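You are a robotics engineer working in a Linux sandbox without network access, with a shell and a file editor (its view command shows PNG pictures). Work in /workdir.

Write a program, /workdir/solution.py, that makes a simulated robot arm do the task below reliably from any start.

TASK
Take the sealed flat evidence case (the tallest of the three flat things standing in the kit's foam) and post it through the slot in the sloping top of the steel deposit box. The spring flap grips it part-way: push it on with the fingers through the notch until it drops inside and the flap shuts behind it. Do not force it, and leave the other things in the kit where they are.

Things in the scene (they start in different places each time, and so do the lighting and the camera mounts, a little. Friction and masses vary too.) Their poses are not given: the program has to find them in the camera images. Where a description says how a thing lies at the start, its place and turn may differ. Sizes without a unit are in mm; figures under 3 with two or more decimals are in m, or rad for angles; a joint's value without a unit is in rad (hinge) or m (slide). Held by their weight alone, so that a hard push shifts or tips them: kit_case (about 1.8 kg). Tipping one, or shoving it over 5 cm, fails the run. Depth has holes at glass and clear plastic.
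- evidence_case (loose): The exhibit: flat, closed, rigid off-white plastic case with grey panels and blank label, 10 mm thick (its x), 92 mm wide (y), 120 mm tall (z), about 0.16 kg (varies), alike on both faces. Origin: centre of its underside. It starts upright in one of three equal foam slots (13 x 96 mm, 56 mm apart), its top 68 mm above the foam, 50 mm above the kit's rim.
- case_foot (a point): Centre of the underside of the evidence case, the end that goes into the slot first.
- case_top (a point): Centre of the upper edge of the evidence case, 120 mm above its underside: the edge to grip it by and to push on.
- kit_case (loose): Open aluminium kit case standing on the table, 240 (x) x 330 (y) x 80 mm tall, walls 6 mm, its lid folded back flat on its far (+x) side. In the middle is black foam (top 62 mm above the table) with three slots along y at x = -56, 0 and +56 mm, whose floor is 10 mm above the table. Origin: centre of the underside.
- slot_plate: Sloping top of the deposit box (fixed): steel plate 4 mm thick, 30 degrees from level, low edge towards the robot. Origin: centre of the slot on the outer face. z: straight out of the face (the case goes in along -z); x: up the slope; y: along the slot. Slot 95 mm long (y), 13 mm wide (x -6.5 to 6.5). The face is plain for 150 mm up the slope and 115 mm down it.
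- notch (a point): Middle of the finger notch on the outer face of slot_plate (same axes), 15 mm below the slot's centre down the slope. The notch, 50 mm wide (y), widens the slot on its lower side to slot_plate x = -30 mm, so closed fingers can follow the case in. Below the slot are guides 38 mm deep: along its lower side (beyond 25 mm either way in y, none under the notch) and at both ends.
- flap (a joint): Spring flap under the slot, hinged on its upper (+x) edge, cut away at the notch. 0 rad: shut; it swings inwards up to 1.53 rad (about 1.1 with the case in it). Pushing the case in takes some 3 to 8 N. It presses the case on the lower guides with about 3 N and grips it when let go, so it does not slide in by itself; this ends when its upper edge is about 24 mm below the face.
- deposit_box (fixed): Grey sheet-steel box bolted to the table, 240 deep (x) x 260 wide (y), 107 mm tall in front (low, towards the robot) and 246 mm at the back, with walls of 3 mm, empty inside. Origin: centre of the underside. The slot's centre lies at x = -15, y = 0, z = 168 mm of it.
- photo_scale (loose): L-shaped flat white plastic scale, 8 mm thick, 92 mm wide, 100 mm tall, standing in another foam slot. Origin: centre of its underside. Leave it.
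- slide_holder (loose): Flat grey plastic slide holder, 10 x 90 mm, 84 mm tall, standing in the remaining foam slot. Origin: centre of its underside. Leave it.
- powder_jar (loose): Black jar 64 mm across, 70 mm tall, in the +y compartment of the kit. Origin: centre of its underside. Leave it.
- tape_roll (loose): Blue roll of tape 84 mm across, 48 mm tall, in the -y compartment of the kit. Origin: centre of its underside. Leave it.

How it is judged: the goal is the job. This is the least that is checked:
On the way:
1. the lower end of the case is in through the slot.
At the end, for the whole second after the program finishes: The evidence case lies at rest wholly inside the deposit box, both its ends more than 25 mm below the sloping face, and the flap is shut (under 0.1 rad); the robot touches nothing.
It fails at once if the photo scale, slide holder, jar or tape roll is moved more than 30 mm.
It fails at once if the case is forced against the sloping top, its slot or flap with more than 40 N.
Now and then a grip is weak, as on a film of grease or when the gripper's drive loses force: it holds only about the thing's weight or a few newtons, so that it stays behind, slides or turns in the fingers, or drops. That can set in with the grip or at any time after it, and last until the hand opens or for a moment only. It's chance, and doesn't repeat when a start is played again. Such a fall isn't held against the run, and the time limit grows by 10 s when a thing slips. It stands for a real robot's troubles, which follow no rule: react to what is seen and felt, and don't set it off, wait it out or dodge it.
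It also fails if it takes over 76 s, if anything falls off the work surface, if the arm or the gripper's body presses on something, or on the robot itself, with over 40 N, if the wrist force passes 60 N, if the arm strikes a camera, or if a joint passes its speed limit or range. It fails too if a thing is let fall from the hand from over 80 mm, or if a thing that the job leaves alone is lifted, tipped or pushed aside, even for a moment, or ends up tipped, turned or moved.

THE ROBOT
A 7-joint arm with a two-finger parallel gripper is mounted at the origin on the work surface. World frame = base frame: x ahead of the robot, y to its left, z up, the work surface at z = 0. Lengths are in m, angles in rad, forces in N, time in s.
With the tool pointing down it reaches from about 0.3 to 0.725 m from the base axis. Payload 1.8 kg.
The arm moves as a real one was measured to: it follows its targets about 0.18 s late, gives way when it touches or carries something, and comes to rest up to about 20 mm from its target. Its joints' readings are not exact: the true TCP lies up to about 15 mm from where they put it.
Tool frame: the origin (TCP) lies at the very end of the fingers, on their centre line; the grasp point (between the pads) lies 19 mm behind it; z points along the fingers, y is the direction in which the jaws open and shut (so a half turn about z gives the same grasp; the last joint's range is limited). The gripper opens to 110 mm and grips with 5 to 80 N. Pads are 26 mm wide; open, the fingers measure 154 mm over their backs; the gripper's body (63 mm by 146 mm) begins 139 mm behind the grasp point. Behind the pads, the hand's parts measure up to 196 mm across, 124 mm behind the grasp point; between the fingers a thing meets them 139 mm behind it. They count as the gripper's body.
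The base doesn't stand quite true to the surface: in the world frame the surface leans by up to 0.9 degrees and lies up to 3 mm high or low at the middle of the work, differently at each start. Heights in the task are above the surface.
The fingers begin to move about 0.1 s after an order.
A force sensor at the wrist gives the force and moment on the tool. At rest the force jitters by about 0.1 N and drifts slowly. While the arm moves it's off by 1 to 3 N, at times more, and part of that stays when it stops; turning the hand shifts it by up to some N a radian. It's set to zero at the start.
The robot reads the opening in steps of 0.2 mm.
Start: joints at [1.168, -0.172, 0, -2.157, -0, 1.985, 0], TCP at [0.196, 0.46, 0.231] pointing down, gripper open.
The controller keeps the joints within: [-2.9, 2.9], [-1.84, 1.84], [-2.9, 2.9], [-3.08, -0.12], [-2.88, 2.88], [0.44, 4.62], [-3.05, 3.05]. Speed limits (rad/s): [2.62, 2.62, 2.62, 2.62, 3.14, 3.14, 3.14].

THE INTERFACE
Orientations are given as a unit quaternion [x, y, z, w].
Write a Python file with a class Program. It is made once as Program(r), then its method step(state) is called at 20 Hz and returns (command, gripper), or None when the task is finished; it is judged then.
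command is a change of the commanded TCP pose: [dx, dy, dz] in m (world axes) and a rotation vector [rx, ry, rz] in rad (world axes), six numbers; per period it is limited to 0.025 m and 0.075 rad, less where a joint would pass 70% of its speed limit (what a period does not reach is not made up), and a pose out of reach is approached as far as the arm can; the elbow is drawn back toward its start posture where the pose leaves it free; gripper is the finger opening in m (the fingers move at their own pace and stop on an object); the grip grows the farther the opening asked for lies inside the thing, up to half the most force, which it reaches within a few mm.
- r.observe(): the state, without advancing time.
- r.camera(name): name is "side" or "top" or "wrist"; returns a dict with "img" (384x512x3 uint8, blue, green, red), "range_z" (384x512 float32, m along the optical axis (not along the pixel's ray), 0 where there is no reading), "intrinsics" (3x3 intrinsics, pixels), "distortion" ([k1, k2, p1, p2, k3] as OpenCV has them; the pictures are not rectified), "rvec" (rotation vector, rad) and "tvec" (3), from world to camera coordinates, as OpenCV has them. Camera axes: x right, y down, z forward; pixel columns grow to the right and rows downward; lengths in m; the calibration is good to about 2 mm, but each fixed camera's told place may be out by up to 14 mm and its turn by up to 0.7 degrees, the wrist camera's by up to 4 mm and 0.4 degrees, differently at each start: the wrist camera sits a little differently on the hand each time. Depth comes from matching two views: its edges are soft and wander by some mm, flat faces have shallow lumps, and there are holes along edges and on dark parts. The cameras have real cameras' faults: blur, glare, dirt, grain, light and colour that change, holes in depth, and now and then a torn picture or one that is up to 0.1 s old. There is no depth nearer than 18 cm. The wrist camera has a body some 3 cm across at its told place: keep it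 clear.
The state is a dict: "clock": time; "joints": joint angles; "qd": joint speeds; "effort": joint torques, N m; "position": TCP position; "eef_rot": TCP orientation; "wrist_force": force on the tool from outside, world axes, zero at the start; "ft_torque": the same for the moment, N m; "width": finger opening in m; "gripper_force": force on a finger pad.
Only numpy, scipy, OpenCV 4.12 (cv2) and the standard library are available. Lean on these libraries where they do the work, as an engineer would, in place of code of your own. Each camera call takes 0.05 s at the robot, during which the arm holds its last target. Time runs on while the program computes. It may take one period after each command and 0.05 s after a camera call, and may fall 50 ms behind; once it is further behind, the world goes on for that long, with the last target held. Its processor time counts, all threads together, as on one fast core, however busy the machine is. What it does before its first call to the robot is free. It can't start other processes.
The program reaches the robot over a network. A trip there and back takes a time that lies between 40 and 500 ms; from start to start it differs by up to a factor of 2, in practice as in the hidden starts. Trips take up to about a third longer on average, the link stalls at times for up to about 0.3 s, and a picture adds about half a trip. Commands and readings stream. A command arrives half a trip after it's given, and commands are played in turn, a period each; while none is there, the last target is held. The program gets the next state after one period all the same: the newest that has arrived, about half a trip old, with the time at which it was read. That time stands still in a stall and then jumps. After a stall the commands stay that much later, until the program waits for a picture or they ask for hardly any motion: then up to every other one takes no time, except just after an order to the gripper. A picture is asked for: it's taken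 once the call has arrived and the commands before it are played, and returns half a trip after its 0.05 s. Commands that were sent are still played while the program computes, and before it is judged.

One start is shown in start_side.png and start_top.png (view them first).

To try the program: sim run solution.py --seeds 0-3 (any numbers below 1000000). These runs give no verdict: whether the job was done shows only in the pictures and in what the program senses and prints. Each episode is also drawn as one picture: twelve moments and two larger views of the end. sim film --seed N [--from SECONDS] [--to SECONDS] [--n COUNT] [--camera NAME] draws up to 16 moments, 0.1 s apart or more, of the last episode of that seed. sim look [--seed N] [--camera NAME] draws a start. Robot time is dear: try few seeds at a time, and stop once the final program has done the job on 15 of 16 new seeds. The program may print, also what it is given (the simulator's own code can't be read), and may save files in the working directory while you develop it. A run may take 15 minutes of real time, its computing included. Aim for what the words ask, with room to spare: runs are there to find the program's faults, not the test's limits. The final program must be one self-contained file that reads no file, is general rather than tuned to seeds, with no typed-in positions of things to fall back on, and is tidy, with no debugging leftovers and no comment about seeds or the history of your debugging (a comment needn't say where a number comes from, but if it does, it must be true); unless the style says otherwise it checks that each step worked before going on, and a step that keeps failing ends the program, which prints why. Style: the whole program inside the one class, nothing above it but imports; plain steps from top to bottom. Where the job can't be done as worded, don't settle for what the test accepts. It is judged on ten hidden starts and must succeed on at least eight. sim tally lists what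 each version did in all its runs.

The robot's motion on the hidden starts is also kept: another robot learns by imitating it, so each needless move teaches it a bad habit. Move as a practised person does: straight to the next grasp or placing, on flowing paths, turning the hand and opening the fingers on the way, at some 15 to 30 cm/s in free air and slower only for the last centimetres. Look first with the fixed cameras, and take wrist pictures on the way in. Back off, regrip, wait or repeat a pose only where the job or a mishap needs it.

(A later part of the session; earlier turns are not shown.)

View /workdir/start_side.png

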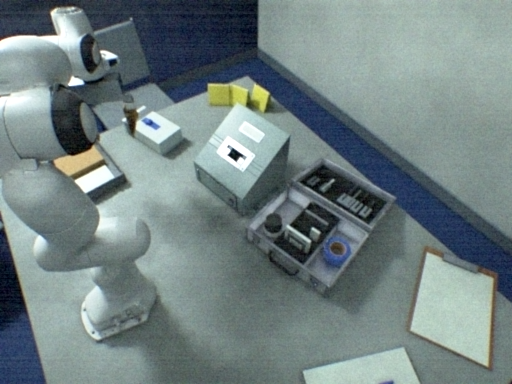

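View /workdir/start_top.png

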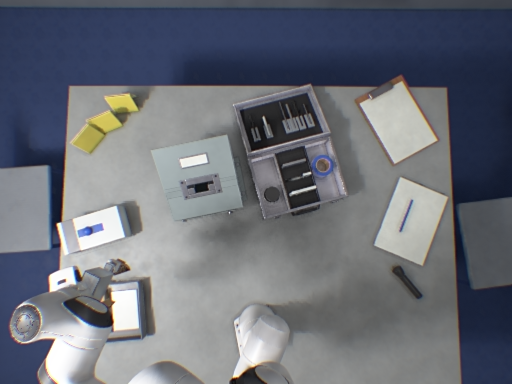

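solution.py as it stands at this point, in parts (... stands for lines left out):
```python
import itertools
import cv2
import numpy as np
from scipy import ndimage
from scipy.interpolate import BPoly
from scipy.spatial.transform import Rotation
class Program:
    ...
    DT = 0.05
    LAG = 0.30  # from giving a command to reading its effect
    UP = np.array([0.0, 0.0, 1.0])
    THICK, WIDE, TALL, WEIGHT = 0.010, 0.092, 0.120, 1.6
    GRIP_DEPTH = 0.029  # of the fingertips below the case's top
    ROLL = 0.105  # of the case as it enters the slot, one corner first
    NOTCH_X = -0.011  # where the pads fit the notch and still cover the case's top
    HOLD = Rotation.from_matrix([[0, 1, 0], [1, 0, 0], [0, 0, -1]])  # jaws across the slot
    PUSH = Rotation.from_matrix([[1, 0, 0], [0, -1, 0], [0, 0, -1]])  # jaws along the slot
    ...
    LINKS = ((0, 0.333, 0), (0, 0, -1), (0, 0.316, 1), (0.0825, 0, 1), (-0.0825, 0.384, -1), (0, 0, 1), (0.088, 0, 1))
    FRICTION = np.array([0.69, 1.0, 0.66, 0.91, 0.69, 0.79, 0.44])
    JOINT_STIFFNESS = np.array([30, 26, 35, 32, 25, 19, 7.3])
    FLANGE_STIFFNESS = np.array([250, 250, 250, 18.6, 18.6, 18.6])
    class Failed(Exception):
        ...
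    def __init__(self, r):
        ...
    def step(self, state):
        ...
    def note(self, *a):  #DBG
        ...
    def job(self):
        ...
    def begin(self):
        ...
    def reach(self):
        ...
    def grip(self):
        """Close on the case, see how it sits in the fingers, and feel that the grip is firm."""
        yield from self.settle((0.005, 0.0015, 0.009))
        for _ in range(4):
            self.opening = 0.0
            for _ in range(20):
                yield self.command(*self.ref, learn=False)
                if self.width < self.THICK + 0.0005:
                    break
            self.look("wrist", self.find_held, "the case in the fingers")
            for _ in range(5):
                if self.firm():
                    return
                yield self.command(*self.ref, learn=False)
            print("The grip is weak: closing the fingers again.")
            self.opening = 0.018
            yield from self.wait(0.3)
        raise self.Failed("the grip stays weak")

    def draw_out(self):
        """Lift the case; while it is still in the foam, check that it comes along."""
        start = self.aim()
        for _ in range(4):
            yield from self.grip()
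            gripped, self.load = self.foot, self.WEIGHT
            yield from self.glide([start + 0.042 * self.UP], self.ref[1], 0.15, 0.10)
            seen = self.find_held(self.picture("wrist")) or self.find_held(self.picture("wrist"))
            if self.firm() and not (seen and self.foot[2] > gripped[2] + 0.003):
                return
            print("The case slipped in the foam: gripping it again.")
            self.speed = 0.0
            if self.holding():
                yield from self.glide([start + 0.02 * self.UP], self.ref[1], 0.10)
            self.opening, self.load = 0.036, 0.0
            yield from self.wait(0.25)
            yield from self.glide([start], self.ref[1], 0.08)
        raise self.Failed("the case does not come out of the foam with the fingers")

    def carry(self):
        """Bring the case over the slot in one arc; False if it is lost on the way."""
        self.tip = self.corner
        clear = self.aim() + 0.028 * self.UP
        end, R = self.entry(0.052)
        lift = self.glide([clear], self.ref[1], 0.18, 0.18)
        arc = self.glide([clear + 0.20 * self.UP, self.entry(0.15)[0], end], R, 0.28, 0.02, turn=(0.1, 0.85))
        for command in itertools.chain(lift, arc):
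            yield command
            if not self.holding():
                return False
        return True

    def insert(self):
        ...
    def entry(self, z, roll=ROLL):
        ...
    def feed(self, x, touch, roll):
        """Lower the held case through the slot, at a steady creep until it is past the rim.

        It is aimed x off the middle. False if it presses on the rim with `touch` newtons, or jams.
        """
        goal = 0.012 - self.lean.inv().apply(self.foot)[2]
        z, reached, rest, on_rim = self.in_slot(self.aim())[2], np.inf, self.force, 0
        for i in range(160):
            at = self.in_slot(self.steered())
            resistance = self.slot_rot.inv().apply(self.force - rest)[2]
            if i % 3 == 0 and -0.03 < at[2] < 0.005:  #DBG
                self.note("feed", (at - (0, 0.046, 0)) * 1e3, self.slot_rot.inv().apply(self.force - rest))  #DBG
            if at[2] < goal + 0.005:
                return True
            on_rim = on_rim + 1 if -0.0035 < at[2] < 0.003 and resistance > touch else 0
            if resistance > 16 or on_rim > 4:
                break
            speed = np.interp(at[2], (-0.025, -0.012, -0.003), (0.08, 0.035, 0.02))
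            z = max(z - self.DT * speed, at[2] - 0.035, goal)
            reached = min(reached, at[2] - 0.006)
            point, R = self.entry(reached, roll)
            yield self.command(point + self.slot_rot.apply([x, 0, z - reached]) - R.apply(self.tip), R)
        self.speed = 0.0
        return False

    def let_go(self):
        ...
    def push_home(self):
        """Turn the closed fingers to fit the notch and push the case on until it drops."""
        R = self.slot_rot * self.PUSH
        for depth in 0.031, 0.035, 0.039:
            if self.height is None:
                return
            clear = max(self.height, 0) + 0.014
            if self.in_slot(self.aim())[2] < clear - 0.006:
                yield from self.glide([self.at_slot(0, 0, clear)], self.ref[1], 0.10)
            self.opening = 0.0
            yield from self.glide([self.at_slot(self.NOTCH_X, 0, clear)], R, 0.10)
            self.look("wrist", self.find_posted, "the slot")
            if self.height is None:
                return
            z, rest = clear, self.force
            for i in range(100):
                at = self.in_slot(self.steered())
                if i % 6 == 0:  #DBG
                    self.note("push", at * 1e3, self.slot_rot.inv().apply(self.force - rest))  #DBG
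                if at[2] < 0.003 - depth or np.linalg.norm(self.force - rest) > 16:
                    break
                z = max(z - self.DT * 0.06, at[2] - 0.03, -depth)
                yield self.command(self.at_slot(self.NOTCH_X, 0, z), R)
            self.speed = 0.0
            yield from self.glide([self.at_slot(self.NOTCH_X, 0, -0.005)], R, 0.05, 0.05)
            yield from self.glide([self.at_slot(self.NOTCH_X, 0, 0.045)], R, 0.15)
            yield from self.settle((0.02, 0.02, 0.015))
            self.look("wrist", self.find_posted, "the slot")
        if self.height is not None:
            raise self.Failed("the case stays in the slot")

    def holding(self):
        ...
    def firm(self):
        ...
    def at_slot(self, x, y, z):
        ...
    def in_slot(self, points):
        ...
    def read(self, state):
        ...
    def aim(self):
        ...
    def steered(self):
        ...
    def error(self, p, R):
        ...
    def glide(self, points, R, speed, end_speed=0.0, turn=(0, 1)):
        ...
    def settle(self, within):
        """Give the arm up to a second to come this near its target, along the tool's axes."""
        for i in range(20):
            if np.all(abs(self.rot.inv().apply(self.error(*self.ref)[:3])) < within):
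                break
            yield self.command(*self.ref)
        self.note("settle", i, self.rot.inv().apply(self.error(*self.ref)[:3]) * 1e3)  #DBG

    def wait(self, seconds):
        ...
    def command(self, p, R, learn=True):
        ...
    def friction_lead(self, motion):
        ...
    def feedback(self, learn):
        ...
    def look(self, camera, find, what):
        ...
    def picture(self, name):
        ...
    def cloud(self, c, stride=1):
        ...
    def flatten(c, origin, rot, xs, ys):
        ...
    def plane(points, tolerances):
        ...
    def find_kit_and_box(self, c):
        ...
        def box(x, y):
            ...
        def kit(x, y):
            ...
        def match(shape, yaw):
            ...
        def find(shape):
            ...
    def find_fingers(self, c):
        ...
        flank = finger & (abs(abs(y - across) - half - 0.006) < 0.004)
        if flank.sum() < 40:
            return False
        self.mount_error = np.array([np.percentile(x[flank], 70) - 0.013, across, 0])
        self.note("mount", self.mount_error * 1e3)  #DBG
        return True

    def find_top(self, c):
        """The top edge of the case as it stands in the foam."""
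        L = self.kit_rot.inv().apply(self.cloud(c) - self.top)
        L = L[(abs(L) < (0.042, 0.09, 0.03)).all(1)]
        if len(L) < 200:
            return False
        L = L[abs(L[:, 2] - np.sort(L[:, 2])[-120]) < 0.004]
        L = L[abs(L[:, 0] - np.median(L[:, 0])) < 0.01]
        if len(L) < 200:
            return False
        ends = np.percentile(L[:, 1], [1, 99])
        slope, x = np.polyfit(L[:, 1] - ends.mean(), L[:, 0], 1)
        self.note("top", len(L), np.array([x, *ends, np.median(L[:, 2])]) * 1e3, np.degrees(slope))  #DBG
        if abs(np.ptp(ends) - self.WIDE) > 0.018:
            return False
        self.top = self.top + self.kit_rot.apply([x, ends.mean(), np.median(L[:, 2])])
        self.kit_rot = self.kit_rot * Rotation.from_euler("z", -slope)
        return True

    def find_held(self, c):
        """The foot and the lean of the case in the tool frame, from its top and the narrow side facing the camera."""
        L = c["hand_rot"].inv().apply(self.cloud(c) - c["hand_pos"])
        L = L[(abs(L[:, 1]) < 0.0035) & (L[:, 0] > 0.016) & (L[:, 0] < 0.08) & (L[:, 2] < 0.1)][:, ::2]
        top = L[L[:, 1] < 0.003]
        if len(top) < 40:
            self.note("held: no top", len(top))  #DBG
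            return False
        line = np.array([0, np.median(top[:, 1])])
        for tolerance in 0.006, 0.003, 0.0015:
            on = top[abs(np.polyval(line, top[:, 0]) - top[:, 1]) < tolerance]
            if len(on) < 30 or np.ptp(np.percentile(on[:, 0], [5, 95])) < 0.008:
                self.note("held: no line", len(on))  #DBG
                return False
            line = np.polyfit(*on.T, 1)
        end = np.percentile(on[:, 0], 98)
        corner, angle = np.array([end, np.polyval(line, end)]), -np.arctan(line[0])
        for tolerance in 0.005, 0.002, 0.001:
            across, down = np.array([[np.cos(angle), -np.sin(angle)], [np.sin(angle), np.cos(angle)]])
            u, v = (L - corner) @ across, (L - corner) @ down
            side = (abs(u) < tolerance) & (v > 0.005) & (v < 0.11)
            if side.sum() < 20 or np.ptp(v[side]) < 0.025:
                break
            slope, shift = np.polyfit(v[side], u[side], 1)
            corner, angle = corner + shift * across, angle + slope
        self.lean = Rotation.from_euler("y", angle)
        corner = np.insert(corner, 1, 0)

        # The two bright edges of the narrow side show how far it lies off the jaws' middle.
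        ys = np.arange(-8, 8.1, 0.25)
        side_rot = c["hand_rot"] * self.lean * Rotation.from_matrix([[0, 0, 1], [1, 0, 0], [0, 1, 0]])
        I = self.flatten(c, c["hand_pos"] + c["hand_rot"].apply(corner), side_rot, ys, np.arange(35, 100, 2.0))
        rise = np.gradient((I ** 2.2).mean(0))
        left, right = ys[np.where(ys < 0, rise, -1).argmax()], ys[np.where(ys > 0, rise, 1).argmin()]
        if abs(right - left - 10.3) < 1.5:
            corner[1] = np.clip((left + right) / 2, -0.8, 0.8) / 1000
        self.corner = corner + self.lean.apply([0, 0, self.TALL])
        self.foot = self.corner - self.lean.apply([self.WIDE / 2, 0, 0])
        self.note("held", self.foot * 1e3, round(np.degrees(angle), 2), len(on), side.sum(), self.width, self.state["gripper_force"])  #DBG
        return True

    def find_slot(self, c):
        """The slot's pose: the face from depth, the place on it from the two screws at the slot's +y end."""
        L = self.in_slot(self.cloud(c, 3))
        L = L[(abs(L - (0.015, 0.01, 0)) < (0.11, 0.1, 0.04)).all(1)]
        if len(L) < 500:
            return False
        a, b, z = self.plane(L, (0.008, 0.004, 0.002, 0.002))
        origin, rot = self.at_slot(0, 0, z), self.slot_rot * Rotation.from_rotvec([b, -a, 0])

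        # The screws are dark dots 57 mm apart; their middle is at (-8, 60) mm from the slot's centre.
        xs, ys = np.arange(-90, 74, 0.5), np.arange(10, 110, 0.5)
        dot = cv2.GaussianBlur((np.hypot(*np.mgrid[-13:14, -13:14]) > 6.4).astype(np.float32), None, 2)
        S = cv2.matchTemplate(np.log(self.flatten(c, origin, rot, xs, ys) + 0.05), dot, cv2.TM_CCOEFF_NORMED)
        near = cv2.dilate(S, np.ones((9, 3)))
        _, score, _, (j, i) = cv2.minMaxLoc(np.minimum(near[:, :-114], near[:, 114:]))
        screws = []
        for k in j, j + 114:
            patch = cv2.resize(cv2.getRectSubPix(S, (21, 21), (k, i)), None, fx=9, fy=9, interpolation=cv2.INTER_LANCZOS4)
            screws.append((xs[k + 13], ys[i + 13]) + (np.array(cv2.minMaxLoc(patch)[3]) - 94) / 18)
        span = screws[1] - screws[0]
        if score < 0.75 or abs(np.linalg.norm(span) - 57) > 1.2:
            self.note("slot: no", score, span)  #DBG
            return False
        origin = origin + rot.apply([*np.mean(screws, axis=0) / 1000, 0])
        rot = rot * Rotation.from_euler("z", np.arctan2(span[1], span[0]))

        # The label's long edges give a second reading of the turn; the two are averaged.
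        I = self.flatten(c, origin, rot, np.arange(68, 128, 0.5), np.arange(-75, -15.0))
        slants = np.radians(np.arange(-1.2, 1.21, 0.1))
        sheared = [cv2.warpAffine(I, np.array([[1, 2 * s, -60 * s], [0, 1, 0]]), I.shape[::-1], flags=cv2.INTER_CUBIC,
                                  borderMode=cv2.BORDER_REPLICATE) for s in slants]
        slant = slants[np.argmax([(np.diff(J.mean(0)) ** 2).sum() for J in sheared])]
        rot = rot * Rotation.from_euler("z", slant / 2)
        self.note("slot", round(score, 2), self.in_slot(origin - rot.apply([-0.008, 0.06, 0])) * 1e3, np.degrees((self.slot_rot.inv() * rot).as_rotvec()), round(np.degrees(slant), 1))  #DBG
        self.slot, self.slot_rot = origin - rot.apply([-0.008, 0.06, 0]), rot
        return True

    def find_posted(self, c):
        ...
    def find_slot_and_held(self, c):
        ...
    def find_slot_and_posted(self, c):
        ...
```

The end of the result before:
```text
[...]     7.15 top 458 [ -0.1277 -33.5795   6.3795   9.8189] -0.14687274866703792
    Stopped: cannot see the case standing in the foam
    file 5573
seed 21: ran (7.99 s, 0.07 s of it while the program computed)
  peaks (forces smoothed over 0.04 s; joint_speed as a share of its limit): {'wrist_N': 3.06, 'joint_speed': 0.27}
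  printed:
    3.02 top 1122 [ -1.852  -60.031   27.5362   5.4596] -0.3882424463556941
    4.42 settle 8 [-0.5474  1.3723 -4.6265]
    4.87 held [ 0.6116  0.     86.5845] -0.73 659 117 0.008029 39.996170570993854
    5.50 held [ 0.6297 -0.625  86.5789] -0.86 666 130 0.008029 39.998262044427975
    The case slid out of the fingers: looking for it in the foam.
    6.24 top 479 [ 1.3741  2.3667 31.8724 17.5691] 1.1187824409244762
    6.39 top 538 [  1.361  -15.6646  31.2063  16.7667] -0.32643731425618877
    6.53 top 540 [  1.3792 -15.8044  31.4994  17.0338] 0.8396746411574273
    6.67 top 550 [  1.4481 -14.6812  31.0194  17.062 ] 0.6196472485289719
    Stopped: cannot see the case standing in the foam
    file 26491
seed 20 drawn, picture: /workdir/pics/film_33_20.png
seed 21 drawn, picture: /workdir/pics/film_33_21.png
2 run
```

```bash
cd /workdir; python3 - <<'E'
import pickle,cv2,numpy as np
o=[]
for f in(5573,26491):
    log,pics=pickle.load(open('data/r_%d.pkl'%f,'rb'))
    o.append(np.hstack([pics[i][1]['img'] for i in(-5,-4,-1)]))
    for l in log[-22::2]:print(round(l[0]['clock'],2),l[0]['position'].round(4),l[0]['width'],l[6])
cv2.imwrite('w.png',np.vstack(o))
E
```

View /workdir/w.png

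```text
5.33 [ 0.4369 -0.2557  0.1038] 0.008029 0.0
5.42 [ 0.4368 -0.2559  0.1038] 0.008029 0.0
5.51 [ 0.4368 -0.2559  0.1038] 0.008029 0.0
5.62 [ 0.4373 -0.2559  0.1048] 0.008029 0.0
5.72 [ 0.4378 -0.2551  0.1094] 0.008029 0.0
5.97 [ 0.4382 -0.2543  0.1362] 0.008029 0.02
6.08 [ 0.438  -0.2543  0.1488] 0.008029 0.02
6.17 [ 0.4375 -0.2544  0.1543] 0.012586 0
6.28 [ 0.4381 -0.2547  0.1565] 0.019096 0
6.38 [ 0.4377 -0.2543  0.1576] 0.005425 0
6.47 [ 0.4364 -0.2537  0.1624] 0.000868 0.11
4.87 [0.6266 0.176  0.1014] 0.008029 0.0
4.96 [0.6267 0.176  0.1014] 0.008029 0.0
5.07 [0.6267 0.176  0.1015] 0.008029 0.0
5.17 [0.6272 0.1761 0.1027] 0.008029 0.0
5.27 [0.6274 0.1758 0.1073] 0.008029 0.0
5.5 [0.6278 0.1776 0.1346] 0.008029 0.02
5.61 [0.6278 0.1782 0.1479] 0.008029 0.02
5.71 [0.6277 0.1778 0.1541] 0.012369 0
5.8 [0.6284 0.1777 0.1562] 0.018879 0
5.91 [0.6281 0.1776 0.1573] 0.005425 0
6.01 [0.627  0.1772 0.1629] 0.000651 0.11
```

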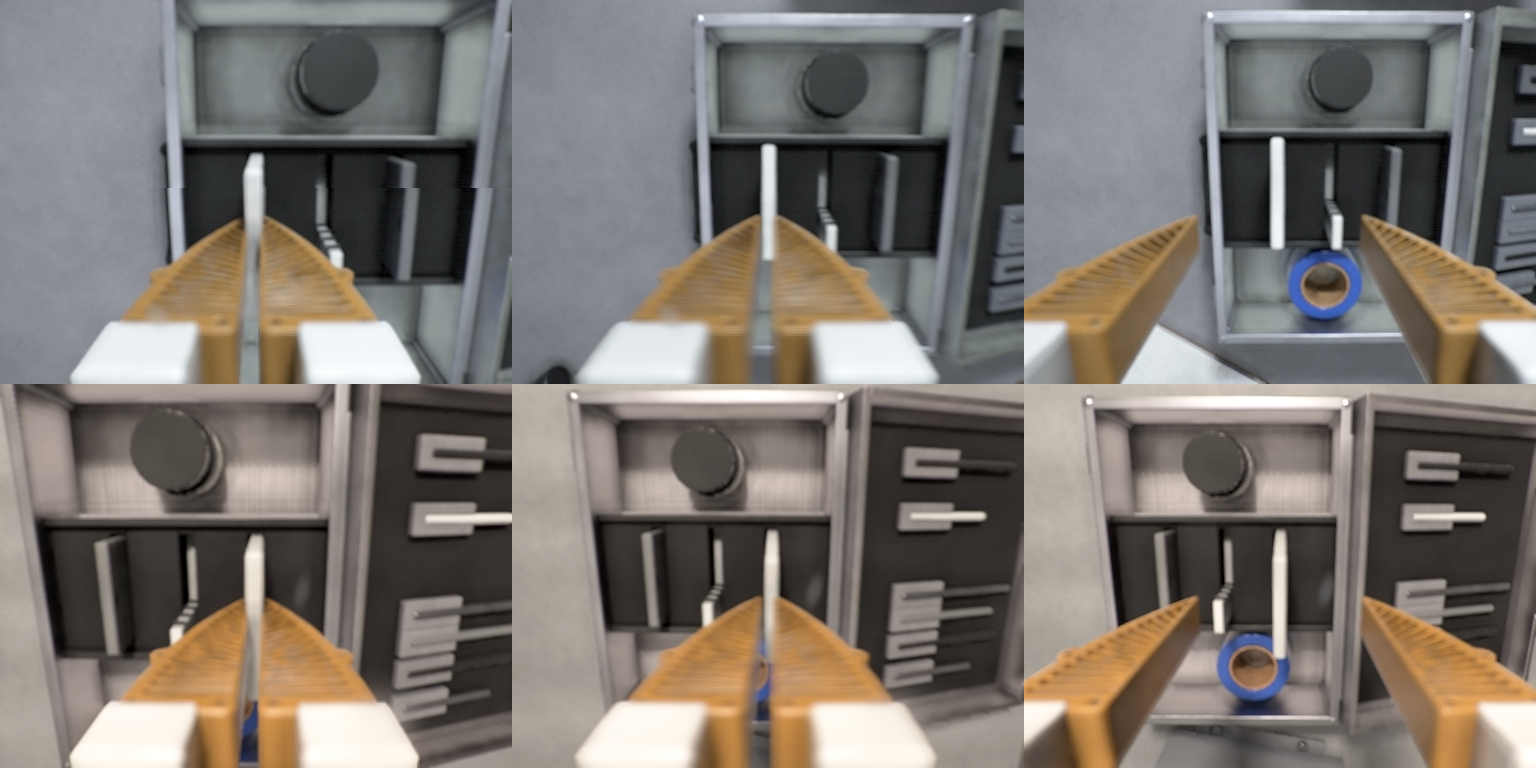

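```bash
cd /workdir; python3 - <<'E'
s=open('solution.py').read()
def rep(a,b):
    global s
    assert a in s,a
    s=s.replace(a,b)
a=s.index("    def find_top(self");b=s.index("    def find_held(self")
s=s[:a]+'''    def find_top(self, c):
        """The top edge of the case as it stands in the foam, where it may lean if it has fallen back."""
        L = self.kit_rot.inv().apply(self.cloud(c) - self.top)
        L = L[(abs(L - (0, 0, 0.015)) < (0.042, 0.09, 0.045)).all(1)]
        if len(L) < 200:
            return False
        highest = L[np.argsort(L[:, 2])[-200:]]
        L = L[abs(L[:, 0] - np.median(highest[:, 0])) < 0.01]
        line = [0, np.median(highest[:, 2])]
        for _ in range(5):
            edge = L[abs(np.polyval(line, L[:, 1]) - L[:, 2]) < 0.003]
            if len(edge) < 150:
                return False
            line = np.polyfit(edge[:, 1], edge[:, 2], 1)
        ends = np.percentile(edge[:, 1], [1, 99])
        slope, x = np.polyfit(edge[:, 1] - ends.mean(), edge[:, 0], 1)
        self.note("top", len(edge), np.array([x, *ends, np.polyval(line, ends.mean())]) * 1e3, np.degrees([slope, line[0]]))  #DBG
        if abs(np.ptp(ends) - self.WIDE) > 0.018 or abs(line[0]) > 0.4:
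            return False
        self.top = self.top + self.kit_rot.apply([x, ends.mean(), np.polyval(line, ends.mean())])
        self.kit_rot = self.kit_rot * Rotation.from_euler("z", -slope)
        return True

'''+s[b:]
rep("start + 0.042 * self.UP","start + 0.034 * self.UP");rep("self.aim() + 0.028 * self.UP","self.aim() + 0.034 * self.UP");rep("start + 0.02 * self.UP","start + 0.015 * self.UP")
open('solution.py','w').write(s)
E
OPENBLAS_NUM_THREADS=1 python3 - <<'E'
import pickle,time,glob,numpy as np
from solution import Program
np.set_printoptions(precision=1,suppress=True,linewidth=200)
p=Program(None)
for f in glob.glob('data/r_*'):
    log,pics=pickle.load(open(f,'rb'))
    for n,c,s,v in pics:
        p.__dict__.update(v)
        if n=='reach' and not p.find_top(c):print('no',f)
E
cat solution.py wrap.txt weakA.txt > devA.py; sim run devA.py --seeds 20-21 | grep -v "mount\|survey\|push" | cut -c1-120
```

```text
0.00 top 1127 [ -1.8 -59.9  27.7   5.4] [-0.4 -1.1]
0.00 top 469 [ 1.4  2.3 31.4 17.5] [1.1 5.8]
no data/r_26491.pkl
0.00 top 1086 [  1.3 -56.9  30.6  13.7] [0.  6.9]
0.00 top 1087 [  1.3 -57.5  30.8  13.9] [0.3 6.9]
0.00 top 1065 [  1.5 -56.9  30.4  14. ] [0.1 6.9]
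0.00 top 1127 [  3.5 -58.8  29.2  10.9] [-1.1 -1.6]
0.00 top 1145 [ -2.8 -50.8  37.5   3. ] [-0.7 -0.9]
0.00 top 1052 [ -7.4 -58.4  30.    5. ] [-1.  -0.7]
0.00 top 1082 [ 26.3 -34.5  52.8  -0.5] [-0.1 -0.2]
0.00 top 1012 [ 12.8 -69.1  19.1   4.9] [-0.7 -1.3]
0.00 top 1054 [  8.6 -51.   37.6  -1.7] [-1.  -0.4]
0.00 top 1131 [ -3.8 -53.8  34.6   4.4] [-1.3  0.1]
0.00 top 1188 [ 16.5 -45.7  42.5  10.2] [ 0.2 -0.4]
0.00 top 1081 [ 24.8 -60.5  27.9   9.8] [-0.6  0.1]
0.00 top 1109 [  5.1 -61.6  26.3   6.7] [-0.9 -1.5]
0.00 top 1198 [  6.8 -39.8  48.1   5. ] [-1.1 -0.6]
0.00 top 1110 [ 11.6 -40.2  47.4  10.4] [-0.4 -1.7]
0.00 top 1168 [-12.6 -68.9  18.9   5. ] [-0.1 -0.6]
0.00 top 1177 [  1.6 -58.1  29.7  10. ] [-1.1 -0.6]
0.00 top 1057 [ 15.6 -48.4  38.1   7.5] [-0.8  0.2]
0.00 top 1123 [-12.4 -52.9  35.6   4.7] [-1.5 -1.2]
0.00 top 1085 [ 15.1 -47.4  39.4   4.4] [-1.4 -0.9]
0.00 top 1115 [ -1.2 -43.4  44.5   3.2] [-0.4 -1.3]
0.00 top 1108 [  4.3 -41.9  45.8   7.4] [-1.  -2.1]
0.00 top 796 [ 0.1  1.8 54.7  3. ] [ 0.2 -8.9]
no data/r_5573.pkl
0.00 top 1233 [ -0.  -32.6  54.    5.7] [ 0.  -8.9]
0.00 top 1163 [  0.  -32.7  54.3   5.8] [-0.1 -8.9]
0.00 top 1183 [ -0.1 -32.5  54.2   5.7] [ 0.  -8.9]
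0.00 top 1085 [  7.8 -50.4  37.7   3.9] [-1.  -0.4]
seed 20: ran (28.39 s, 0.07 s of it while the program computed)
  peaks (forces smoothed over 0.04 s; joint_speed as a share of its limit): {'wrist_N': 6.64, 'joint_speed': 0.35}
  printed:
    3.97 top 1050 [  4.6458 -42.2811  46.0699   7.275 ] [-1.0802 -1.8915]
    4.92 settle 0 [-0.9734  0.8943  8.646 ]
    5.38 held [-0.03    0.     85.8469] -1.4 734 104 0.008029 39.95323050767183
    5.97 held [ 0.0211  0.     85.9656] -1.22 727 125 0.008029 39.9560952745378
    The case slid out of the fingers: looking for it in the foam.
    6.87 top 1259 [  0.3891 -33.0668  53.8678   5.4143] [-0.0014 -8.725 ]
    8.78 settle 18 [ 1.2506  1.4218 -3.6699]
    9.22 held [-9.9201  0.     89.3474] -5.77 647 57 0.008029 39.89989110398259
    9.82 held [-9.7419  0.     89.3211] -5.82 663 48 0.008029 39.979699818713925
    12.62 slot 0.98 [ 3.5841 -2.2496  6.5707] [-0.4406 -1.009   3.2783] 0.0
    12.62 held [-12.4417  -0.25    87.5956] -7.47 670 33 0.0078119999999999995 39.98744217298736
    13.22 slot 0.98 [ 0.0801  0.7292 -0.1573] [ 0.0721 -0.042   0.05  ] 0.1
    13.22 held [-12.7029  -0.8     87.5492] -7.55 673 40 0.0078119999999999995 39.98747653303326
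    14.58 feed [ 0.3724 -2.572   2.8209] [ 0.6057  0.5087 -0.0724]
    14.73 feed [ 0.1886 -1.5015 -0.6436] [1.353  0.1102 0.0914]
    14.88 feed [ 0.05   -0.7183 -3.4561] [0.5005 0.1451 0.5659]
    15.03 feed [ 0.3512 -0.0149 -5.9119] [ 0.2498 -0.6129  3.0979]
    15.18 feed [ 2.3193  0.7181 -7.1489] [ 0.5919 -0.028   2.2666]
    15.33 feed [ 3.421   1.6868 -9.9633] [1.1591 0.7149 1.8383]
    15.48 feed [  2.6624   2.0102 -14.7642] [1.2862 1.018  1.837 ]
    15.63 feed [  1.8452   2.1774 -19.3197] [0.5441 1.0809 1.2726]
    15.78 feed [  1.6523  -0.006  -25.4472] [ 1.543  -0.0138  1.3177]
    16.57 held: no top 32
    17.83 settle 2 [-3.5704  2.917  -6.0802]
    17.98 slot 0.99 [-0.099   2.0147 -0.2312] [ 0.1507 -0.058  -0.0945] -0.3
    17.98 posted 931 [ 72.1596 115.6246] 2
    The case slid in the fingers: gripping it again.
    18.18 settle 0 [-1.0061  0.7413 -0.7061]
    18.52 held [ 0.1366  0.     90.8401] -0.24 622 209 0.0078119999999999995 39.997312136983965
    18.52 feed [-0.917   0.4685 -4.8864] [0. 0. 0.]
    18.68 feed [-0.8792  0.4014 -4.9519] [0.3094 0.0574 0.2742]
    18.83 feed [-1.1421  0.4271 -5.4206] [0.6597 0.2    0.5983]
    18.98 feed [-0.9963  0.5178 -7.421 ] [ 0.6169 -0.1155  1.1372]
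    19.13 feed [ -1.0162   1.0261 -11.0989] [ 0.0089 -0.5032  1.6791]
    19.28 feed [ -1.0168   1.7878 -15.2766] [ 0.5354 -0.4973  1.3053]
    19.43 feed [ -1.1075   2.3103 -20.4608] [ 0.6168 -0.605   1.3574]
    19.58 feed [ -1.2618   2.5888 -27.0916] [ 1.7042 -1.0829 -0.7114]
    20.43 held [ 0.9963 -0.125  91.4152] 0.33 621 154 0.0078119999999999995 39.99955203411446
    21.38 settle 2 [ 3.2938 -6.3149 -6.729 ]
    21.52 slot 0.98 [-0.6192  0.7879 -0.1064] [-0.0293  0.0541  0.0719] -0.3
    21.52 posted 1455 [36.0401 39.0302] 0
    23.43 posted 2951 [12.4985 38.9554] 2
    26.68 settle 4 [ -4.0709  -1.9393 -12.8834]
    27.06 posted 7 [-30.8501  33.3535] 305
    The case is in the box and the flap is shut.
    file 5573
seed 21: ran (21.59 s, 0.13 s of it while the program computed)
  peaks (forces smoothed over 0.04 s; joint_speed as a share of its limit): {'wrist_N': 6.98, 'joint_speed': 0.38}
  printed:
    3.02 top 1120 [ -1.7114 -60.0296  27.5968   5.3328] [-0.2182 -1.0844]
    4.42 settle 8 [-0.4307  1.3501 -4.5939]
    4.88 held [ 0.9124  0.     86.5616] -0.57 668 113 0.008029 39.99712935255957
    5.47 held [ 0.4621 -0.5    86.5408] -0.75 670 131 0.008029 39.99880168084928
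    The case slid out of the fingers: looking for it in the foam.
    6.38 top 1158 [  1.4082 -57.0294  31.4784   9.3987] [0.0569 6.5736]
    7.33 settle 0 [-1.0989  0.5344  7.7863]
    7.86 held [13.2933 -0.8    86.7115] 6.61 615 377 0.008029 39.980825543780156
    8.47 held [11.9901 -0.625  87.1683] 5.9 618 358 0.008029 39.99786325494824
    11.06 slot 0.98 [ -7.4629 -15.4578  16.7348] [-1.0776 -0.0748  1.5239] -0.4
    11.06 held [12.7413 -0.375  86.6968] 6.26 606 389 0.008029 39.998711898879264
    11.72 slot 0.98 [-0.8684  0.3565 -0.1379] [ 0.0339 -0.0054 -0.0334] -0.4
    11.72 held [13.2751 -0.375  86.8373] 6.55 623 392 0.008029 39.99898628929259
    13.07 feed [ 1.4104 -4.6457  2.3839] [ 0.4943 -0.0135  0.2712]
    13.22 feed [ 0.956  -3.4069 -0.5136] [ 0.6388 -0.4433  0.548 ]
    13.37 feed [ 0.3961 -2.1377 -3.7155] [ 0.4013  0.2863 -0.4041]
    13.52 feed [ 0.4632 -1.5674 -5.9103] [-0.2906 -0.3613  2.8697]
    13.67 feed [ 3.0143 -0.7868 -6.5578] [ 0.864  -0.2357  2.77  ]
    13.82 feed [ 5.0672  0.5378 -8.9555] [ 1.0099 -0.5098  2.8865]
    13.97 feed [  4.5978   1.428  -12.8737] [1.1477 0.2094 2.8746]
    14.12 feed [  2.3428   2.7427 -18.4603] [1.374  0.6025 2.4646]
    14.27 feed [  0.587    0.5425 -24.0926] [0.8217 0.9155 3.7556]
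    15.11 held: no line 50
    16.37 settle 2 [ 2.82    0.7198 -6.3332]
    16.51 slot 0.98 [-0.6987 -0.7746 -0.0794] [-0.1272 -0.1081  0.0225] -0.4
    16.51 posted 938 [113.9794 116.6456] 0
    The case slid in the fingers: gripping it again.
    16.71 settle 0 [ 1.0091 -0.7879 -2.7148]
    17.12 held [ 1.8479  0.     86.7953] -3.23 784 79 0.008029 39.99304133631085
    17.12 feed [-1.0422  1.9113 -4.7385] [0. 0. 0.]
    17.27 feed [-1.0986  1.923  -4.7194] [0.2449 1.1399 0.5471]
    17.42 feed [-2.3858  1.5796 -4.1351] [ 1.1028  0.2059 -1.0071]
    17.57 feed [-2.6632 -1.5007 -5.7944] [1.3409 0.3144 1.6167]
    17.72 feed [-2.2591 -1.2736 -7.9767] [0.6501 0.1747 2.6466]
    17.87 feed [ -2.132   -0.5003 -11.2697] [0.2145 0.422  3.461 ]
    18.02 feed [ -2.2424   0.5894 -15.2768] [1.3412 0.4103 2.7001]
    18.17 feed [ -2.1786   1.2943 -20.161 ] [0.1771 0.3767 2.6333]
    18.32 feed [ -2.1777   1.5225 -26.8767] [0.4459 0.8921 0.4987]
    19.06 held [ 7.2139  0.     89.1405] -0.4 801 58 0.008029 40.00348756982021
    20.07 settle 2 [-2.1574 -7.5565 -5.6785]
    20.22 slot 0.98 [-0.3986 -0.0679  0.2092] [-0.1999  0.0143 -0.0889] -0.4
    20.22 posted 13 [ 7.6886 40.1919] 149
    The case is in the box and the flap is shut.
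    file 26491
seed 20 drawn, picture: /workdir/pics/film_35_20.png
seed 21 drawn, picture: /workdir/pics/film_35_21.png
2 run
```

```bash
cd /workdir; cp solution.py with_notes.py; python3 - <<'E'
import re
s=''.join(l for l in open('with_notes.py') if '#DBG' not in l)
s=s.replace("\n\n\n    # ---","\n\n    # ---")
s=s.replace("        for i in range(160):","        for _ in range(160):").replace("for i in range(100):","for _ in range(100):").replace("for i in range(20):","for _ in range(20):")
s=s.replace('''            patch = cv2.resize(cv2.getRectSubPix(S, (21, 21), (k, i)), None, fx=9, fy=9, interpolation=cv2.INTER_LANCZOS4)
''','''            patch = cv2.getRectSubPix(S, (21, 21), (k, i))
            patch = cv2.resize(patch, None, fx=9, fy=9, interpolation=cv2.INTER_LANCZOS4)
''')
s=s.replace('"""The foot and the lean of the case in the tool frame, from its top and the narrow side facing the camera."""','"""The case\'s foot, leading corner and lean in the tool frame, from its top and its near narrow side."""')
open('solution.py','w').write(s)
E
awk 'length>120' solution.py; sed -n 1,290p solution.py
```

```text
import itertools

import cv2
import numpy as np
from scipy import ndimage
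from scipy.interpolate import BPoly
from scipy.spatial.transform import Rotation


class Program:
    """Takes the evidence case from the kit and posts it into the deposit box.

    job() lists the steps. Each step is a generator that yields one command per period.
    """

    DT = 0.05
    LAG = 0.30  # from giving a command to reading its effect
    UP = np.array([0.0, 0.0, 1.0])
    THICK, WIDE, TALL, WEIGHT = 0.010, 0.092, 0.120, 1.6
    GRIP_DEPTH = 0.029  # of the fingertips below the case's top
    ROLL = 0.105  # of the case as it enters the slot, one corner first
    NOTCH_X = -0.011  # where the pads fit the notch and still cover the case's top
    HOLD = Rotation.from_matrix([[0, 1, 0], [1, 0, 0], [0, 0, -1]])  # jaws across the slot
    PUSH = Rotation.from_matrix([[1, 0, 0], [0, -1, 0], [0, 0, -1]])  # jaws along the slot

    # The arm: modified DH rows (a, d, sin alpha), and its springs and friction as fitted to logged torques.
    LINKS = ((0, 0.333, 0), (0, 0, -1), (0, 0.316, 1), (0.0825, 0, 1), (-0.0825, 0.384, -1), (0, 0, 1), (0.088, 0, 1))
    FRICTION = np.array([0.69, 1.0, 0.66, 0.91, 0.69, 0.79, 0.44])
    JOINT_STIFFNESS = np.array([30, 26, 35, 32, 25, 19, 7.3])
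    FLANGE_STIFFNESS = np.array([250, 250, 250, 18.6, 18.6, 18.6])

    class Failed(Exception):
        """A step kept failing."""

    def __init__(self, r):
        cv2.setNumThreads(1)
        self.r = r
        self.rays = {}
        self.time = 0.0
        self.clock = -1.0
        self.steps = self.job()

    def step(self, state):
        self.read(state)
        try:
            return next(self.steps, None)
        except self.Failed as why:
            print("Stopped:", why)
            return None

    # ------------------------------------------------------------------ the job

    def job(self):
        self.begin()
        for _ in range(3):
            yield from self.reach()
            yield from self.draw_out()
            if (yield from self.carry()):
                break
            print("The case slid out of the fingers: looking for it in the foam.")
        else:
            raise self.Failed("the case keeps sliding out of the fingers")
        yield from self.insert()
        yield from self.let_go()
        yield from self.push_home()
        print("The case is in the box and the flap is shut.")

    def begin(self):
        """Find the kit and the box, and see where the wrist camera sits on the hand."""
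        self.sent = self.ref = (self.pos, self.rot)
        self.past = [(self.time, np.r_[self.pos, self.rot.as_quat()])]
        self.posture = self.joints
        self.sliding, self.torque, self.bias = np.zeros(7), np.zeros(7), np.zeros(6)
        self.mount_error = None
        self.look("top", self.find_kit_and_box, "the kit and the box")
        self.look("wrist", self.find_fingers, "the fingers")

    def reach(self):
        """Swing over to the case, look at it on the way down, and put the fingers around it."""
        self.tip = np.zeros(3)  # the point that is steered, in the tool frame
        self.speed, self.load, self.opening = 0.0, 0.0, 0.11
        above = self.top + 0.06 * self.UP
        arc = min(1, np.linalg.norm((above - self.aim())[:2]) / 0.2)
        rise = self.aim() + 0.35 * (above - self.aim())
        rise[2] = self.aim()[2] + 0.06 * arc
        path = [rise, above + 0.11 * arc * self.UP, above]
        yield from self.glide(path, self.kit_rot * self.HOLD, 0.30, 0.02, turn=(0, 0.85))
        self.look("wrist", self.find_top, "the case standing in the foam")
        self.opening = 0.036
        path = [self.top + height * self.UP for height in (0.03, 0.02, -self.GRIP_DEPTH)]
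        yield from self.glide(path, self.kit_rot * self.HOLD, 0.12, turn=(0, 0.5))

    def grip(self):
        """Close on the case, see how it sits in the fingers, and feel that the grip is firm."""
        yield from self.settle((0.005, 0.0015, 0.009))
        for _ in range(4):
            self.opening = 0.0
            for _ in range(20):
                yield self.command(*self.ref, learn=False)
                if self.width < self.THICK + 0.0005:
                    break
            self.look("wrist", self.find_held, "the case in the fingers")
            for _ in range(5):
                if self.firm():
                    return
                yield self.command(*self.ref, learn=False)
            print("The grip is weak: closing the fingers again.")
            self.opening = 0.018
            yield from self.wait(0.3)
        raise self.Failed("the grip stays weak")

    def draw_out(self):
        """Lift the case; while it is still in the foam, check that it comes along."""
        start = self.aim()
        for _ in range(4):
            yield from self.grip()
            gripped, self.load = self.foot, self.WEIGHT
            yield from self.glide([start + 0.034 * self.UP], self.ref[1], 0.15, 0.10)
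            seen = self.find_held(self.picture("wrist")) or self.find_held(self.picture("wrist"))
            if self.firm() and not (seen and self.foot[2] > gripped[2] + 0.003):
                return
            print("The case slipped in the foam: gripping it again.")
            self.speed = 0.0
            if self.holding():
                yield from self.glide([start + 0.015 * self.UP], self.ref[1], 0.10)
            self.opening, self.load = 0.036, 0.0
            yield from self.wait(0.25)
            yield from self.glide([start], self.ref[1], 0.08)
        raise self.Failed("the case does not come out of the foam with the fingers")

    def carry(self):
        """Bring the case over the slot in one arc; False if it is lost on the way."""
        self.tip = self.corner
        clear = self.aim() + 0.034 * self.UP
        end, R = self.entry(0.052)
        lift = self.glide([clear], self.ref[1], 0.18, 0.18)
        arc = self.glide([clear + 0.20 * self.UP, self.entry(0.15)[0], end], R, 0.28, 0.02, turn=(0.1, 0.85))
        for command in itertools.chain(lift, arc):
            yield command
            if not self.holding():
                return False
        return True

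    def insert(self):
        """Line the case up with the slot and slide it in until the fingers near the face."""
        self.look("wrist", self.find_slot_and_held, "the slot and the case in the fingers")
        end, R = self.entry(0.024)
        yield from self.glide([self.entry(0.04)[0], end], R, 0.07, 0.02, turn=(0, 0.7))
        for x, touch in (0, 3), (0, 3), (0.0008, 6), (-0.0008, 6), (0, 10), (0.0015, 10), (-0.0015, 10):
            self.look("wrist", self.find_slot_and_held, "the slot and the case in the fingers")
            if (yield from self.feed(x, touch, self.ROLL)):
                return
            print("The case met the rim of the slot: lining it up again.")
            end, R = self.entry(0.028)
            yield from self.glide([end], R, 0.07)
            yield from self.settle((0.004, 0.004, 0.006))
        raise self.Failed("the case does not go into the slot")

    def entry(self, z, roll=ROLL):
        """The place of the leading corner and the turn of the hand, with that corner z above the face.

        The case is rolled so that one corner enters first, well short of the slot's end. It slants on
        to that end, which leaves the other corner room to follow, and then the case is straightened.
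        """
        y = self.WIDE / 2 + np.interp(z, (-0.03, -0.01, 0.03), (0.0005, 0.0015, -0.0125))
        roll = Rotation.from_euler("x", -np.interp(z, (-0.03, -0.01), (0, roll)))
        return self.at_slot(-0.0003, y, z), self.slot_rot * roll * self.HOLD * self.lean.inv()

    def feed(self, x, touch, roll):
        """Lower the held case through the slot, at a steady creep until it is past the rim.

        It is aimed x off the middle. False if it presses on the rim with `touch` newtons, or jams.
        """
        goal = 0.012 - self.lean.inv().apply(self.foot)[2]
        z, reached, rest, on_rim = self.in_slot(self.aim())[2], np.inf, self.force, 0
        for _ in range(160):
            at = self.in_slot(self.steered())
            resistance = self.slot_rot.inv().apply(self.force - rest)[2]
            if at[2] < goal + 0.005:
                return True
            on_rim = on_rim + 1 if -0.0035 < at[2] < 0.003 and resistance > touch else 0
            if resistance > 16 or on_rim > 4:
                break
            speed = np.interp(at[2], (-0.025, -0.012, -0.003), (0.08, 0.035, 0.02))
            z = max(z - self.DT * speed, at[2] - 0.035, goal)
            reached = min(reached, at[2] - 0.006)
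            point, R = self.entry(reached, roll)
            yield self.command(point + self.slot_rot.apply([x, 0, z - reached]) - R.apply(self.tip), R)
        self.speed = 0.0
        return False

    def let_go(self):
        """Leave the case to the flap and draw back to just above its top."""
        for _ in range(4):
            foot = self.foot
            kept = self.find_held(self.picture("wrist")) and self.foot[2] > foot[2] - 0.008
            lost = not self.holding()
            expected = self.in_slot(self.pos + self.rot.apply(foot))[2] + self.TALL
            self.tip, self.load, self.speed = np.zeros(3), 0.0, 0.0
            # A case that slid up in the fingers may hardly be in the slot: they stay close to prop it.
            self.opening = 0.028 if kept else 0.016
            yield from self.wait(0.15)
            height = expected + 0.014 if kept else 0.085
            yield from self.glide([self.at_slot(0, 0, height)], self.slot_rot * self.HOLD, 0.10)
            yield from self.settle((0.01, 0.01, 0.008))
            self.look("wrist", self.find_slot_and_posted, "the slot")
            if lost and self.height is None:
                raise self.Failed("the case was lost at the slot, and it may not be inside")
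            if self.height is None or self.height < 0.07:
                break
            print("The case slid in the fingers: gripping it again.")
            yield from self.glide([self.at_slot(0, 0, self.height - self.GRIP_DEPTH)], self.ref[1], 0.08)
            yield from self.grip()
            self.tip = self.corner
            if not (yield from self.feed(0, 10, 0)):
                raise self.Failed("the case is stuck in the slot")
        else:
            raise self.Failed("the case keeps sliding in the fingers")
        for _ in range(4):  # where the flap is slippery, the case slides on by itself
            if self.height is None or self.height > expected - 0.010:
                break
            expected = self.height
            yield from self.wait(0.25)
            self.look("wrist", self.find_posted, "the slot")

    def push_home(self):
        """Turn the closed fingers to fit the notch and push the case on until it drops."""
        R = self.slot_rot * self.PUSH
        for depth in 0.031, 0.035, 0.039:
            if self.height is None:
                return
            clear = max(self.height, 0) + 0.014
            if self.in_slot(self.aim())[2] < clear - 0.006:
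                yield from self.glide([self.at_slot(0, 0, clear)], self.ref[1], 0.10)
            self.opening = 0.0
            yield from self.glide([self.at_slot(self.NOTCH_X, 0, clear)], R, 0.10)
            self.look("wrist", self.find_posted, "the slot")
            if self.height is None:
                return
            z, rest = clear, self.force
            for _ in range(100):
                at = self.in_slot(self.steered())
                if at[2] < 0.003 - depth or np.linalg.norm(self.force - rest) > 16:
                    break
                z = max(z - self.DT * 0.06, at[2] - 0.03, -depth)
                yield self.command(self.at_slot(self.NOTCH_X, 0, z), R)
            self.speed = 0.0
            yield from self.glide([self.at_slot(self.NOTCH_X, 0, -0.005)], R, 0.05, 0.05)
            yield from self.glide([self.at_slot(self.NOTCH_X, 0, 0.045)], R, 0.15)
            yield from self.settle((0.02, 0.02, 0.015))
            self.look("wrist", self.find_posted, "the slot")
        if self.height is not None:
            raise self.Failed("the case stays in the slot")

    def holding(self):
        return self.width > self.THICK / 2

    def firm(self):
        return self.holding() and self.pad_force > 20

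    def at_slot(self, x, y, z):
        return self.slot + self.slot_rot.apply([x, y, z])

    def in_slot(self, points):
        return self.slot_rot.inv().apply(points - self.slot)

    # ------------------------------------------------------------------ motion

    def read(self, state):
        self.fresh = state["clock"] > self.clock
        self.clock = state["clock"]
        self.time = max(self.time, self.clock)
        self.joints = np.array(state["joints"])
        self.pos = np.array(state["position"])
        self.rot = Rotation.from_quat(state["eef_rot"])
        self.force = np.array(state["wrist_force"])
        self.width = state["width"]
        self.pad_force = state["gripper_force"]

    def aim(self):
        """Where the steered point is meant to be."""
        return self.ref[0] + self.ref[1].apply(self.tip)

    def steered(self):
        """Where the steered point is."""
        return self.pos + self.rot.apply(self.tip)

    def error(self, p, R):
        return np.r_[p + R.apply(self.tip) - self.steered(), (R * self.rot.inv()).as_rotvec()]
```

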